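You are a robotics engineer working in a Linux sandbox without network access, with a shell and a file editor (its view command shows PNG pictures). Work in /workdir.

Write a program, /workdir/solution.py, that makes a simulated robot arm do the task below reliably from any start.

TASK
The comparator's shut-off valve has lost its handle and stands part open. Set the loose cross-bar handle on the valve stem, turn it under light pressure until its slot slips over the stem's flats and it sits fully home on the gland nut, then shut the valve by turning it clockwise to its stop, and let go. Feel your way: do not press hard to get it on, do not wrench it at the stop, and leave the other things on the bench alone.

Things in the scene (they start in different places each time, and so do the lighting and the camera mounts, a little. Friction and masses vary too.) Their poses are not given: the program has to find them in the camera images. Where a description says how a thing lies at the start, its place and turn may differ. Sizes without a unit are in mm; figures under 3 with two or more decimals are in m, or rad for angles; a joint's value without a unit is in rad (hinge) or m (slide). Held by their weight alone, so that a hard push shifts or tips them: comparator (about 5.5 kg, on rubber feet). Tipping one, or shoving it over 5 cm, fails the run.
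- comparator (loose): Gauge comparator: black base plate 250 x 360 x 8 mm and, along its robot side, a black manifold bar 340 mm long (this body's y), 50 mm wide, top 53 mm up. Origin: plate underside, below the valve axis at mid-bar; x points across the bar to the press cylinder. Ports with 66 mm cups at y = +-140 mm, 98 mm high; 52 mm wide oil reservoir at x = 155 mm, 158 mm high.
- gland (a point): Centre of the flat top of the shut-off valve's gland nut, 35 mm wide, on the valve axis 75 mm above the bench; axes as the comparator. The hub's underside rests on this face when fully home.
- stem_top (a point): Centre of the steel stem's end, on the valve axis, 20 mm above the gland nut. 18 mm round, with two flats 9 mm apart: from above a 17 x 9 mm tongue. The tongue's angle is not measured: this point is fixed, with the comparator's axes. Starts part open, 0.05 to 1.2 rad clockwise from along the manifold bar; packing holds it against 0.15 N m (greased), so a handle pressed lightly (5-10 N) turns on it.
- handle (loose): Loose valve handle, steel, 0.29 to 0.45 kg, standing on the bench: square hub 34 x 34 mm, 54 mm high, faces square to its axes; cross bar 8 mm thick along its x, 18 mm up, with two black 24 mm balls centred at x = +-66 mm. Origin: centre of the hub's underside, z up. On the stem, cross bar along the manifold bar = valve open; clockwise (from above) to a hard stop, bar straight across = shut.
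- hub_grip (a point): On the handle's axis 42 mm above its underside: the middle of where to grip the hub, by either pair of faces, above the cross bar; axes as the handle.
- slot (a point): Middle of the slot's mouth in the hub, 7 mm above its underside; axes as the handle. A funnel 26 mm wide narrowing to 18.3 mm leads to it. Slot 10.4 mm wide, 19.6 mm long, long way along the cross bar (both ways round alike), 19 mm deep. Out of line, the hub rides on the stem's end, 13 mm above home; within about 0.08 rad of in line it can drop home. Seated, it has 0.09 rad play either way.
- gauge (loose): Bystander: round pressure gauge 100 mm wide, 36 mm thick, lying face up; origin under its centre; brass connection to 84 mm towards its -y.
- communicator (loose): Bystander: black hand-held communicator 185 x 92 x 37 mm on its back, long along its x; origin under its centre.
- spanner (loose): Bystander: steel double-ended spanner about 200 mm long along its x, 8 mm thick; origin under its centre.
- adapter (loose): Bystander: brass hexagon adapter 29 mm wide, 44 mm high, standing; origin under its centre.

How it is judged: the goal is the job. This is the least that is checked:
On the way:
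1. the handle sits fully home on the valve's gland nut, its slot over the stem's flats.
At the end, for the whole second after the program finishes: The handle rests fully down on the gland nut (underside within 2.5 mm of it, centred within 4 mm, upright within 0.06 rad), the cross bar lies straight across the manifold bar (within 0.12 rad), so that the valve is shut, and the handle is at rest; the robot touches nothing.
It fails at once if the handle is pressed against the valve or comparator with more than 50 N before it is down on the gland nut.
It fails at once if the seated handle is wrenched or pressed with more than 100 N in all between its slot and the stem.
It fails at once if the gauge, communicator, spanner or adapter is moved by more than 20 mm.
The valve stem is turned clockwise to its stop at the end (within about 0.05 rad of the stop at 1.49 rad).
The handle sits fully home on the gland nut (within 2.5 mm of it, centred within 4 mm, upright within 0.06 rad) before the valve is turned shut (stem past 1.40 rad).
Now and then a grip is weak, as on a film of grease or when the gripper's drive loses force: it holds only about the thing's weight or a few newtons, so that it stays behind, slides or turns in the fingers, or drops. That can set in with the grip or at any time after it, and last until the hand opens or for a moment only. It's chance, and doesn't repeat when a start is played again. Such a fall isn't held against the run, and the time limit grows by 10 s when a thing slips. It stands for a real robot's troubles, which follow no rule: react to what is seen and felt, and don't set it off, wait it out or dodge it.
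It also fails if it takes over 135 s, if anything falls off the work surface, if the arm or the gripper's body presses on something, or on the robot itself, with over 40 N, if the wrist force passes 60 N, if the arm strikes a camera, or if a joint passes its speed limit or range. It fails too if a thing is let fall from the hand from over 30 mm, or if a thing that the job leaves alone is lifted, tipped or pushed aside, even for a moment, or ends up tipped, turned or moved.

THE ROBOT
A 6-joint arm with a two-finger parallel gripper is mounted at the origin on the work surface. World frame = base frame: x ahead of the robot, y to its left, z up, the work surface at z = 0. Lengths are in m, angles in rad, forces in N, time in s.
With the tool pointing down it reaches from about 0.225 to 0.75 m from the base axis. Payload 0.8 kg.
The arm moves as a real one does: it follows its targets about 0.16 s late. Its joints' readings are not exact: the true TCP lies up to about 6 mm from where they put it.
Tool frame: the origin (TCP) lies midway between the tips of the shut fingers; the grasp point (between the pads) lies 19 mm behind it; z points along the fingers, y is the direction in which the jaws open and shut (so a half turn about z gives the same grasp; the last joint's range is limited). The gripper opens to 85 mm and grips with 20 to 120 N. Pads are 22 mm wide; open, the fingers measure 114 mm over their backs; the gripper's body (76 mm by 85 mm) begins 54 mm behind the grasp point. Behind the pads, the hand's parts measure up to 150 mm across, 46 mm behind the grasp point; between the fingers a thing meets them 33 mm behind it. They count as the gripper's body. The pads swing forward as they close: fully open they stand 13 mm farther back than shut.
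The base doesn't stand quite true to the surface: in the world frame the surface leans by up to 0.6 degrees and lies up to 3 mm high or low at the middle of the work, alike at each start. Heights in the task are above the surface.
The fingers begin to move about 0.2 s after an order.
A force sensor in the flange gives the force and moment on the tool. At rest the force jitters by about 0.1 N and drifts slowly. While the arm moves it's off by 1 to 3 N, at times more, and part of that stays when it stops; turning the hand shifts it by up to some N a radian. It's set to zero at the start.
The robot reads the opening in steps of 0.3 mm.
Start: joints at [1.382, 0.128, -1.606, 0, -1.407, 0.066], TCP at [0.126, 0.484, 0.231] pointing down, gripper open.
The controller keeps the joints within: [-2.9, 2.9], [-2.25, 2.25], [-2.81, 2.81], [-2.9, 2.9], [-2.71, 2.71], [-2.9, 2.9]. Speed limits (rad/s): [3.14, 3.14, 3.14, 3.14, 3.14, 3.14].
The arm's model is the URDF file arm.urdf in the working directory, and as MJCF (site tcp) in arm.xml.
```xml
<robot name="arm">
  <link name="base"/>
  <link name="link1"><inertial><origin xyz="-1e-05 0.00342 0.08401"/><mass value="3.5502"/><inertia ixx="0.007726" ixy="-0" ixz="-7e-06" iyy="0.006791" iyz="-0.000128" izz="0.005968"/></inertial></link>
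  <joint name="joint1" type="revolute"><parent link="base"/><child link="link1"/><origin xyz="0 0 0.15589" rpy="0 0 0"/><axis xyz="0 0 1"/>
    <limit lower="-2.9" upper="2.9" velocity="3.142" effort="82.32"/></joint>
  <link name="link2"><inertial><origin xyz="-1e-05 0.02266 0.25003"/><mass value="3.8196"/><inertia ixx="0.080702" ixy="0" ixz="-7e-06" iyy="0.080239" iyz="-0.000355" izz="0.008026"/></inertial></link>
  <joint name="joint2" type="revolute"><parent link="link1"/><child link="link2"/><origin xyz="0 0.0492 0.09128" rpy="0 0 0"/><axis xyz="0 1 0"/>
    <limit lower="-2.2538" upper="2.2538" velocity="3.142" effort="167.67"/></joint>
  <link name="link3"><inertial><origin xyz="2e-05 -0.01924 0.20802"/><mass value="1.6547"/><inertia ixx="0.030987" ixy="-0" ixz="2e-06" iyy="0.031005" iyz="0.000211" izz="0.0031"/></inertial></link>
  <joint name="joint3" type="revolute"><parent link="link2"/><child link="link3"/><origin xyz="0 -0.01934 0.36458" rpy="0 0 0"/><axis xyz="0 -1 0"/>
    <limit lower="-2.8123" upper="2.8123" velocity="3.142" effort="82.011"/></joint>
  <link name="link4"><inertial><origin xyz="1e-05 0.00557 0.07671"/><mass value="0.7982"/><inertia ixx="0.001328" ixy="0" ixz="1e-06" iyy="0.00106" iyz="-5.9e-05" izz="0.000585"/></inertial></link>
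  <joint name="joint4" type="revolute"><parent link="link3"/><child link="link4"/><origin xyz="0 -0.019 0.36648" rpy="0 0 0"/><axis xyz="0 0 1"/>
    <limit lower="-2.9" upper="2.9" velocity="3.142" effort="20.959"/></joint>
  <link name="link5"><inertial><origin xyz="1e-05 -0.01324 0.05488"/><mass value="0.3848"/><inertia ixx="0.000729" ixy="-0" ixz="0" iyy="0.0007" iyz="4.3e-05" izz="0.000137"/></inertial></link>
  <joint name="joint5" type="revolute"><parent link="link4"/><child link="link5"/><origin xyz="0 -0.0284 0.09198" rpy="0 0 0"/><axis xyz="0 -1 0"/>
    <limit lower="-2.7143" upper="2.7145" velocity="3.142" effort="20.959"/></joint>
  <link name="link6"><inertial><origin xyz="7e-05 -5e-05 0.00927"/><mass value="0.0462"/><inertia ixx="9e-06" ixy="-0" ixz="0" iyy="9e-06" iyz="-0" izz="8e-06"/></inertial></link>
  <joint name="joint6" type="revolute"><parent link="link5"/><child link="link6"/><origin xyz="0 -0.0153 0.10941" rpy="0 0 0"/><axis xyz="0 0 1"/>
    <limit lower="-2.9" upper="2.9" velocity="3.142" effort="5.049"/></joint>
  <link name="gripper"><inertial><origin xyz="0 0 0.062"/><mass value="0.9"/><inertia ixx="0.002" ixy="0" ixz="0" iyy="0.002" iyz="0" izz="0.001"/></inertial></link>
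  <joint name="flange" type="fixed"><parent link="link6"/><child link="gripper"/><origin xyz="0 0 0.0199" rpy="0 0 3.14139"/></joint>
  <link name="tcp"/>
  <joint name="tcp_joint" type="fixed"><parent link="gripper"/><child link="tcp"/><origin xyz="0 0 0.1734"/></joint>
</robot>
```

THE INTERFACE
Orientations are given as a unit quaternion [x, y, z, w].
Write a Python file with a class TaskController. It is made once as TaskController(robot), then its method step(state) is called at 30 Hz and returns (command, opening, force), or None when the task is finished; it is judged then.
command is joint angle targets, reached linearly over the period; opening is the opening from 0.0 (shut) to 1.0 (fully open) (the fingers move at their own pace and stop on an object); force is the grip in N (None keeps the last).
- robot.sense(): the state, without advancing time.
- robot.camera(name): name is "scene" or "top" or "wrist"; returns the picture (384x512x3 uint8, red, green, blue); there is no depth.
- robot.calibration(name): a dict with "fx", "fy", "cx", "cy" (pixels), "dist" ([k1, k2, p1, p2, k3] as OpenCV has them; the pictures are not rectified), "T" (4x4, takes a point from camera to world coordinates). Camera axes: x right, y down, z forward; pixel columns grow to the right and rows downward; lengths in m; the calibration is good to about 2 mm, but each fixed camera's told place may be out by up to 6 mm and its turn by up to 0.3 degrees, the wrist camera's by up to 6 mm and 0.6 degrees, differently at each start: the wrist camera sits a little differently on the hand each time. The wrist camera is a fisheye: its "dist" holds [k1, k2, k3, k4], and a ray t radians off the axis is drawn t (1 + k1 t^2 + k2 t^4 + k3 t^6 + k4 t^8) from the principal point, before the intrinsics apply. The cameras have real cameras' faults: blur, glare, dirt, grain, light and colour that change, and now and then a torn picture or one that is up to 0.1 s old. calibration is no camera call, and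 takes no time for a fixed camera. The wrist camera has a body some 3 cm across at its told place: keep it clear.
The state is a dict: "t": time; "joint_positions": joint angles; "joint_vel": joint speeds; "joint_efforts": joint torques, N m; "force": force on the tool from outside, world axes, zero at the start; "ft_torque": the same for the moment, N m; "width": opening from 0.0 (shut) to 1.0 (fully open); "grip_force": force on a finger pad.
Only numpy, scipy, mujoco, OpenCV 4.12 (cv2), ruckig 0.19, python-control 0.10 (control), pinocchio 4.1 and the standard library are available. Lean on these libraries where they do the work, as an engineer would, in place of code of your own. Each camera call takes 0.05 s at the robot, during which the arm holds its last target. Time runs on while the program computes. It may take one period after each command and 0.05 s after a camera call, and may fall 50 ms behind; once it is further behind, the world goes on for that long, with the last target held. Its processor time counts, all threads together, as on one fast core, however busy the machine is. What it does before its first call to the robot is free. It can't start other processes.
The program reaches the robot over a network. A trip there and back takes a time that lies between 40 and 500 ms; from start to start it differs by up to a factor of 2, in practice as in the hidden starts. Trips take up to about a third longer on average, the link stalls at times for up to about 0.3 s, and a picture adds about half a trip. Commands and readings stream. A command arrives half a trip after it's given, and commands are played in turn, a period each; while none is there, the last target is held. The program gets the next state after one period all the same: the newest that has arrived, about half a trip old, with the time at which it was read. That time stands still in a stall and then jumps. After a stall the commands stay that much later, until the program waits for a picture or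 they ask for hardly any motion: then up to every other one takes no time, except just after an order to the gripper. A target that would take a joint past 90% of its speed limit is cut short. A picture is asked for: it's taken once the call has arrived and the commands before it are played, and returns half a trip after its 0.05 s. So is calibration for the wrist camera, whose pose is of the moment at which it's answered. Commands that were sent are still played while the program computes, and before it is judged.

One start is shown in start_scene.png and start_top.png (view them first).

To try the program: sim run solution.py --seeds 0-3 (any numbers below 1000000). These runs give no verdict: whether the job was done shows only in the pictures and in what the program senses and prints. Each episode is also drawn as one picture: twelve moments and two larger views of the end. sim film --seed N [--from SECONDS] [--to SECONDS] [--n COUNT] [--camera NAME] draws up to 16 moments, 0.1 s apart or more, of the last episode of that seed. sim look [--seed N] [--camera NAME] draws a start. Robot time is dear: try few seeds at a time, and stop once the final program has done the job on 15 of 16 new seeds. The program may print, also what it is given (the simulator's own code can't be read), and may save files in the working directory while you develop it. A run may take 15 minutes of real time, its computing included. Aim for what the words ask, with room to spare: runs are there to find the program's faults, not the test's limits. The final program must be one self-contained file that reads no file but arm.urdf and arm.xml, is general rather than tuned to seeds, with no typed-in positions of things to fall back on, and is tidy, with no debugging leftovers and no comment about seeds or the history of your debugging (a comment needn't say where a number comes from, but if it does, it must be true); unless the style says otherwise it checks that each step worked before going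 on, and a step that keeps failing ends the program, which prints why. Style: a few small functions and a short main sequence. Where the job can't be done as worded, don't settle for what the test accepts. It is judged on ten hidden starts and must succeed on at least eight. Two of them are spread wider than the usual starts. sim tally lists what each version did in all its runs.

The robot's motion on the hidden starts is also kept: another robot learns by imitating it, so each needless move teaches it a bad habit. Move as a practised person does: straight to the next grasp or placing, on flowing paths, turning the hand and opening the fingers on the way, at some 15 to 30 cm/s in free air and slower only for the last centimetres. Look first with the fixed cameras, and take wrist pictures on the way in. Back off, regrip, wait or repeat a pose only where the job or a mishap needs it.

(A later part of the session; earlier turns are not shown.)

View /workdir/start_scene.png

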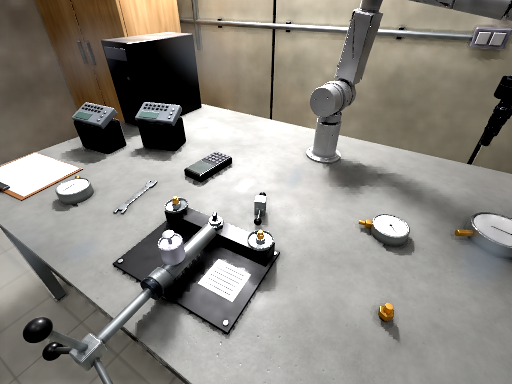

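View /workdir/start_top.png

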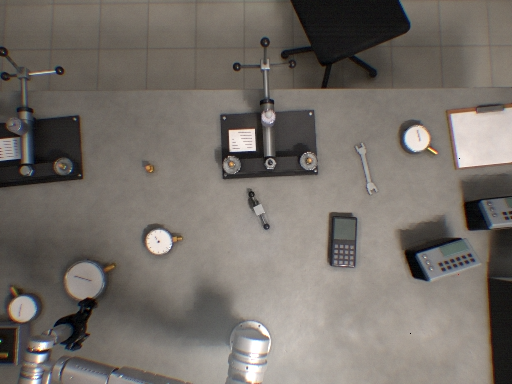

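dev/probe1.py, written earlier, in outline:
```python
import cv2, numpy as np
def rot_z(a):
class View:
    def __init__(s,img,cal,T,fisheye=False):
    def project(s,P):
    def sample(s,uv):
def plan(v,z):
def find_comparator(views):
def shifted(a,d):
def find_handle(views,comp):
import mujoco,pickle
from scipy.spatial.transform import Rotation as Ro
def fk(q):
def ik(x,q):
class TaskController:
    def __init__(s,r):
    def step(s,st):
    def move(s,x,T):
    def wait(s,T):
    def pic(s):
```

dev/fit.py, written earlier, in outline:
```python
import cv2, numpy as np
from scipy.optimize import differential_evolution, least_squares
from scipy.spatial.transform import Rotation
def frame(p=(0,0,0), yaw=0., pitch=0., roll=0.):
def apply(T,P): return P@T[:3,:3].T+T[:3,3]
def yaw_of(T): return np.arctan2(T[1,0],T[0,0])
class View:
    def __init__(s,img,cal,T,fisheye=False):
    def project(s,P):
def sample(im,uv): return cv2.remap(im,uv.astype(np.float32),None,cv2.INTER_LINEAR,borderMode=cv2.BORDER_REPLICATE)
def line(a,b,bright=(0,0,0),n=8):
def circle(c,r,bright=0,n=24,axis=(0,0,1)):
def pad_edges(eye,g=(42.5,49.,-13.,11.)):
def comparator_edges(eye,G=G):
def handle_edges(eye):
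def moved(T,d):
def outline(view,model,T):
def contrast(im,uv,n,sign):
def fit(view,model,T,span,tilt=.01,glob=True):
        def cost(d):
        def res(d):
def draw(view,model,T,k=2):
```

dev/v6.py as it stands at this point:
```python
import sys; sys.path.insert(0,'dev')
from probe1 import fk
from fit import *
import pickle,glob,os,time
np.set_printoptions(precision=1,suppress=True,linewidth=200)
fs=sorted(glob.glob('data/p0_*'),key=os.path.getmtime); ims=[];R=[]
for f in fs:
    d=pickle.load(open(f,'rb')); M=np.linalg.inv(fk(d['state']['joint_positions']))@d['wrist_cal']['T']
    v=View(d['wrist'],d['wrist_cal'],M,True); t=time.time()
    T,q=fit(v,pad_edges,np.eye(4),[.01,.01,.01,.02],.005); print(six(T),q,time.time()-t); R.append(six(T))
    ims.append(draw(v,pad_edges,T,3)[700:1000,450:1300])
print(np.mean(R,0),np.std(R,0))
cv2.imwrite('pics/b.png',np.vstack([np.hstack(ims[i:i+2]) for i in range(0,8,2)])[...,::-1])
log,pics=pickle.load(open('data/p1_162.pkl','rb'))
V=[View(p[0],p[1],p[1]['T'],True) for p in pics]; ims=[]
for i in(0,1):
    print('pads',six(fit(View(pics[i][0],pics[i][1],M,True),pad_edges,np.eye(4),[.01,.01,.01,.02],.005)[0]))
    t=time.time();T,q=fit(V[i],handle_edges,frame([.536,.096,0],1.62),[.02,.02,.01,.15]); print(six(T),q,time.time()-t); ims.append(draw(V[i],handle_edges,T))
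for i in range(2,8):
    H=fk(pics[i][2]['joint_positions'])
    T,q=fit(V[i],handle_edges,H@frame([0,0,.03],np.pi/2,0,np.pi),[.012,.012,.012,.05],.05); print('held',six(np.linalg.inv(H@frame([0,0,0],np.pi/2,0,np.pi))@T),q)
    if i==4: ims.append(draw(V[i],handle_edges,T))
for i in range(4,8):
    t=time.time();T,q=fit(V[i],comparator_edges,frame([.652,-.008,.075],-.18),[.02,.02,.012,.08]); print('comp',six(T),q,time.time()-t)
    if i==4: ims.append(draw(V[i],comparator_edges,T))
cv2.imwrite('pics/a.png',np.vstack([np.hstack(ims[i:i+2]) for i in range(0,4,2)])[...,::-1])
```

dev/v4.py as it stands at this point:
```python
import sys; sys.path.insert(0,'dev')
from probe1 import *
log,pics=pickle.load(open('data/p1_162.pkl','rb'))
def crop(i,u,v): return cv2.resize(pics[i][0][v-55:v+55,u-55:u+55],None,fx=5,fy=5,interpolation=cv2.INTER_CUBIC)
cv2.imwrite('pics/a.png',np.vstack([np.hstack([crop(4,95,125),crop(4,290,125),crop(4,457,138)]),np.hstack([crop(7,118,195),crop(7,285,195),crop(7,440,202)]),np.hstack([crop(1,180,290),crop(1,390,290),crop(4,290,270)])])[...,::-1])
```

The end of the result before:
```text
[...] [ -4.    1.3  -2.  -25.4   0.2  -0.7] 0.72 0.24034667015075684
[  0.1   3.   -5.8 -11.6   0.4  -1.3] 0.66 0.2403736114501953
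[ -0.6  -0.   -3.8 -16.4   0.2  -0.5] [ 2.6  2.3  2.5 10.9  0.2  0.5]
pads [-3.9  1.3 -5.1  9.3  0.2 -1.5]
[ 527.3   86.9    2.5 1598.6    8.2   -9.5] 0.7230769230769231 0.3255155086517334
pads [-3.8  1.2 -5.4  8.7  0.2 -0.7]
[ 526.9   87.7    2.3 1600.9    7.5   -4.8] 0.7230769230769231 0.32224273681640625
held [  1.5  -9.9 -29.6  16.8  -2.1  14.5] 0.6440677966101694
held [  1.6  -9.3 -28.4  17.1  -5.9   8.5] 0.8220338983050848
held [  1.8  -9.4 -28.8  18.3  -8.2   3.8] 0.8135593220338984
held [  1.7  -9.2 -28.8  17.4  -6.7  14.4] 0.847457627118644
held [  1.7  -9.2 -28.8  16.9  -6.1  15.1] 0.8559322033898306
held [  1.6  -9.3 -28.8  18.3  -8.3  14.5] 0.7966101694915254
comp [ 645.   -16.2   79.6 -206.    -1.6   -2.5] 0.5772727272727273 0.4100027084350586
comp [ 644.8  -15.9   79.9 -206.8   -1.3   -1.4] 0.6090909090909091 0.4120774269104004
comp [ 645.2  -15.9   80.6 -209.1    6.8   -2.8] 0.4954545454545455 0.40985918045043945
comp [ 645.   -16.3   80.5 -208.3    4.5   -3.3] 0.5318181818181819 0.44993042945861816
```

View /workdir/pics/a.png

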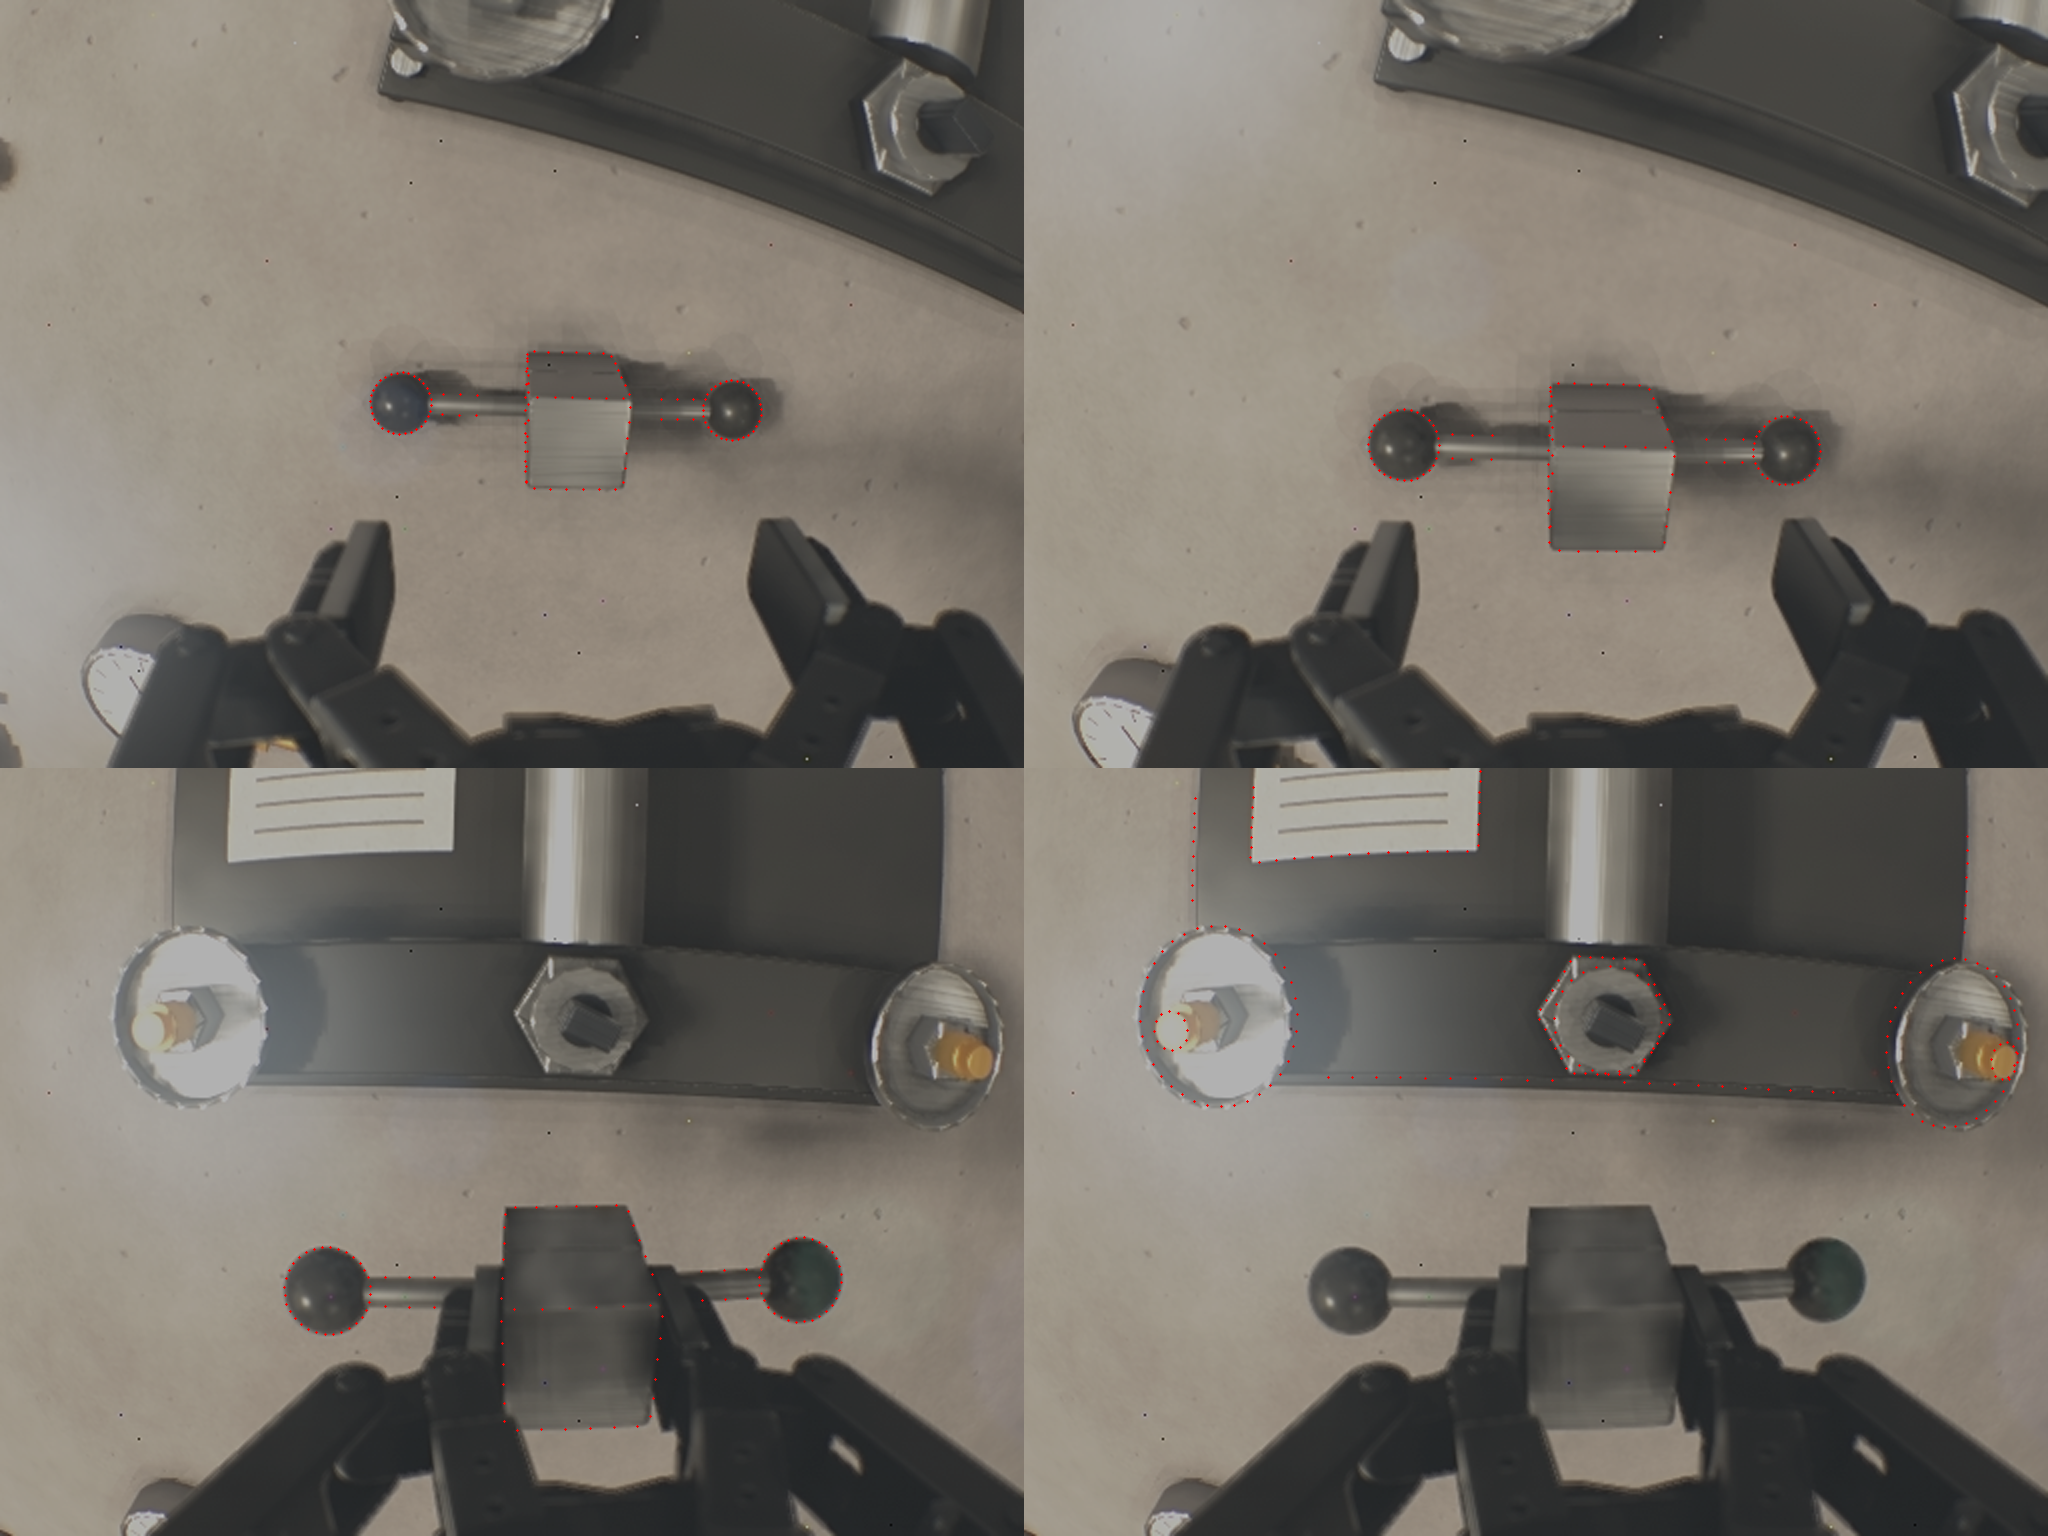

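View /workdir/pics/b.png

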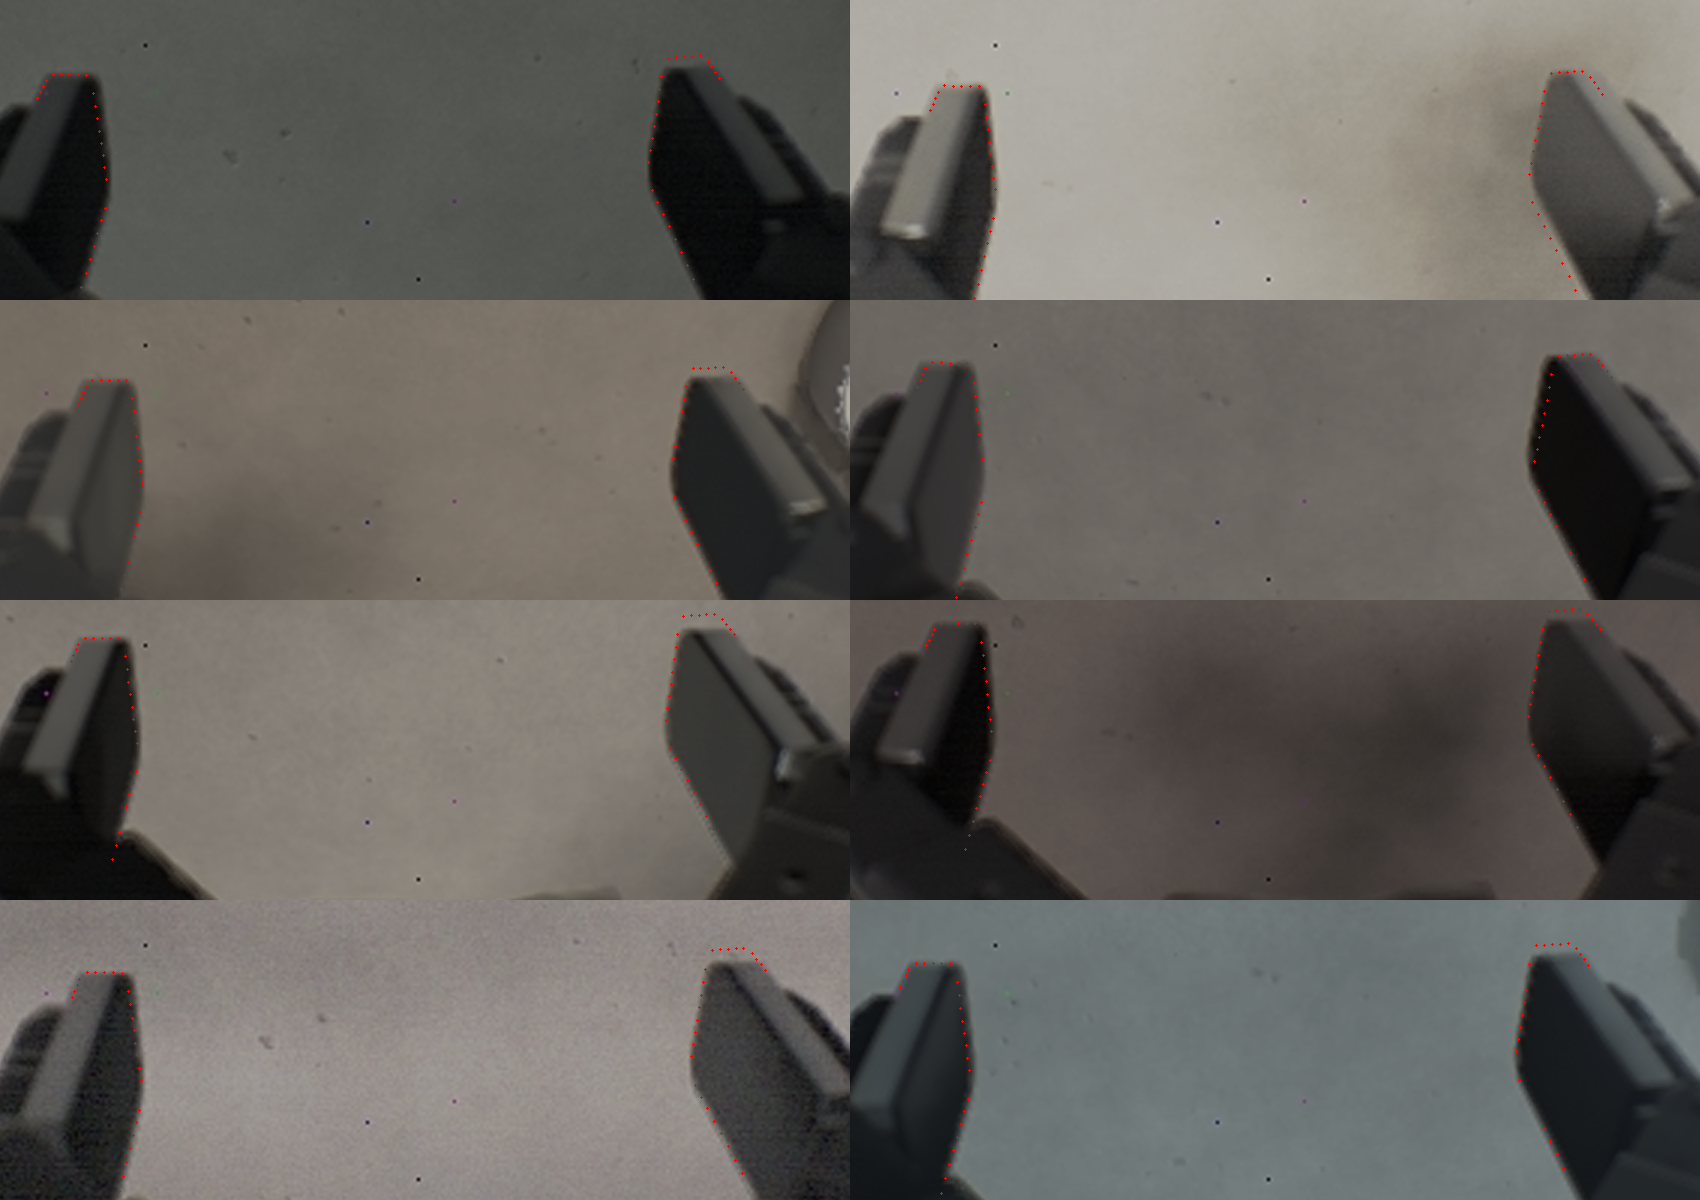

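```bash
cd /workdir; cat > dev/v7.py <<'E'
import sys; sys.path.insert(0,'dev')
from probe1 import fk
from fit import *
import pickle,glob,os,time
np.set_printoptions(precision=2,suppress=True,linewidth=200)
def joint(views,Ts,mk,g,sig,prior):
    n=len(views); x=np.r_[g,np.zeros(6*n)]; g0=np.array(g); m=len(g)
    for reach in(4,3,2,2,1.5):
        H=[]
        for i,v in enumerate(views):
            P,uv,nn,sign=outline(v,mk(x[:m]),moved(Ts[i],x[m+6*i:m+6*i+6]/1000))
            off=np.arange(-reach,reach+.01,.125); c=contrast(cv2.GaussianBlur(v.gray,(0,0),.7),uv+off[:,None,None]*nn,.8*nn,sign); k=c.argmax(0)
            H.append((uv+off[k,None]*nn,nn,np.clip((c.max(0)-2)/8,0,1)*(k>0)*(k<len(off)-1)))
        def res(x):
            P=mk(x[:m])(None)[:,:3]; D=x[m:].reshape(-1,6)
            return np.concatenate([H[i][2]*((v.project(apply(moved(Ts[i],D[i]/1000),P))-H[i][0])*H[i][1]).sum(1) for i,v in enumerate(views)]+[np.repeat((x[:m]-g0)/sig/10,30),prior(D)])
        r=least_squares(res,x,loss='cauchy',f_scale=.6,max_nfev=15); x=r.x
    print(x[:m],np.median(abs(r.fun))); print(x[m:].reshape(-1,6))
    return x[:m],[moved(T,d/1000) for T,d in zip(Ts,x[m:].reshape(-1,6))]
def mkpad(g):
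    def f(eye):
        e=[]
        for s in(1,-1):
            i,ib,o,z,w=s*g[0],s*g[1],s*g[2],g[3],g[4]
            e+=[line((w,i+s*1.5,z),(w,o-s,z),(1,0,0),6),line((w-2,i,z),(2-w,i,z),(0,-s,0)),line((-w,i,z-2),(-w,ib,z-22),(0,-s,0)),line((w,o,z-1),(w,o,z-8),(0,s,0),4)]
        return np.vstack(e)
    return f
if __name__=='__main__':
  fs=sorted(glob.glob('data/p0_*'),key=os.path.getmtime); vs=[];Ts=[]
  for f in fs:
    d=pickle.load(open(f,'rb')); M=np.linalg.inv(fk(d['state']['joint_positions']))@d['wrist_cal']['T']
    v=View(d['wrist'],d['wrist_cal'],M,True); T,q=fit(v,mkpad([43.2,43.2,50,-13,10.3]),np.eye(4),[.01,.01,.01,.015],.005); vs.append(v); Ts.append(frame(T[:3,3]))
  g,Ts=joint(vs,Ts,mkpad,[43.2,43.2,50,-13,10.3],np.array([5,5,5,.05,5]),lambda D:np.r_[np.repeat(D[:,3:5].ravel()/40,5),np.repeat((D[:,2].mean()+np.mean([T[2,3] for T in Ts])*1000)/5,300)])
  R=np.array([six(T) for T in Ts]); print(R,R.mean(0),R.std(0))
  ims=[draw(v,mkpad(g),T,3)[700:1000,450:1300] for v,T in zip(vs,Ts)]
  cv2.imwrite('pics/b.png',np.vstack([np.hstack(ims[i:i+2]) for i in range(0,8,2)])[...,::-1])
  log,pics=pickle.load(open('data/p1_162.pkl','rb'))
  V=[View(p[0],p[1],p[1]['T'],True) for p in pics[4:8]]
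  G['px']=-40; ks=list(G); mk=lambda g:(lambda eye:comparator_edges(eye,dict(zip(ks,g))))
  print(ks); g,Ts=joint(V,[frame([.645,-.016,.080],-.207)]*4,mk,[G[k] for k in ks],np.ones(len(ks))*5,lambda D:np.repeat((D-D.mean(0)).ravel()/np.tile([5,5,5,5,5,5],4),30))
  cv2.imwrite('pics/a.png',np.vstack([draw(V[i],mk(g),Ts[i],4)[a:a+750] for i,a in((0,0),(3,300))])[...,::-1])
E
python3 dev/v7.py
```

View /workdir/pics/a.png

View /workdir/pics/b.png

```text
[ 43.38  43.29  51.78 -13.    10.21] 0.04391189578282467
[[ -0.2    0.01   0.51   4.23  -0.04  -2.17]
 [ -0.37   0.09   0.66   2.99  -2.38 -10.74]
 [ -0.21   0.06   0.57  -0.14   1.57   7.82]
 [ -0.24   0.05   0.6    3.17  -0.01  -0.47]
 [ -0.34   0.06   0.52   9.1   -7.73  -3.14]
 [ -0.27   0.1    0.7   -0.04  -0.02   5.51]
 [ -0.18   0.07   0.45   7.52  -2.94  -1.05]
 [ -0.24   0.07   0.6    1.05   1.51  -4.52]
 [ -0.16   0.09   0.62  -4.98   3.93   4.48]
 [ -0.11   0.07   0.54   0.6    4.8    1.83]
 [ -0.29   0.04   0.63   2.4   -0.24  -4.51]
 [ -0.28   0.07   0.65  -2.24  -1.75   1.99]
 [ -0.41   0.06   0.57   3.64  -8.89   3.87]
 [ -0.16   0.09   0.61  -3.7    4.06   3.32]]
[[ -4.27  -3.59  -0.66  -2.17  -0.04   4.23]
 [ -5.48   2.25  -1.15 -10.75  -2.37   3.  ]
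 [ -6.71   1.58   1.19   7.82   1.57  -0.14]
 [ -1.55   0.79  -1.91  -0.47  -0.01   3.17]
 [ -0.88   0.65   5.12  -3.17  -7.72   9.11]
 [  2.12   2.04   3.5    5.51  -0.02  -0.04]
 [ -1.88   2.43  -3.97  -1.06  -2.94   7.52]
 [ -2.02  -1.08  -0.96  -4.52   1.52   1.04]
 [ -3.5   -1.57  -0.53   4.47   3.94  -4.97]
 [ -1.87   3.05  -0.65   1.83   4.8    0.61]
 [ -5.61  -3.34   3.33  -4.51  -0.23   2.41]
 [  0.13   0.15  -3.03   2.    -1.74  -2.24]
 [ -6.85   2.32   1.82   3.85  -8.89   3.63]
 [ -1.94   3.82  -2.1    3.31   4.07  -3.7 ]] [-2.88  0.68 -0.    0.15 -0.58  1.69] [2.54 2.22 2.55 4.76 3.88 3.78]
['cupz', 'cupr', 'hexr', 'hexz', 'lx', 'ly0', 'ly1', 'px', 'tipr', 'nutr', 'cyl']
[ 70.63  31.84  23.09  63.18  63.65  50.03 151.07 -38.27   6.03  17.28  20.  ] 0.02947837411913106
[[-0.23 -0.32 -0.86 -3.79  9.72 -0.06]
 [-0.64  0.05 -0.65 -3.78  9.92 -0.06]
 [-0.74 -0.07 -0.49 -3.73  9.89 -0.  ]
 [-0.87 -0.35 -0.58 -3.93  9.82 -0.16]]
```

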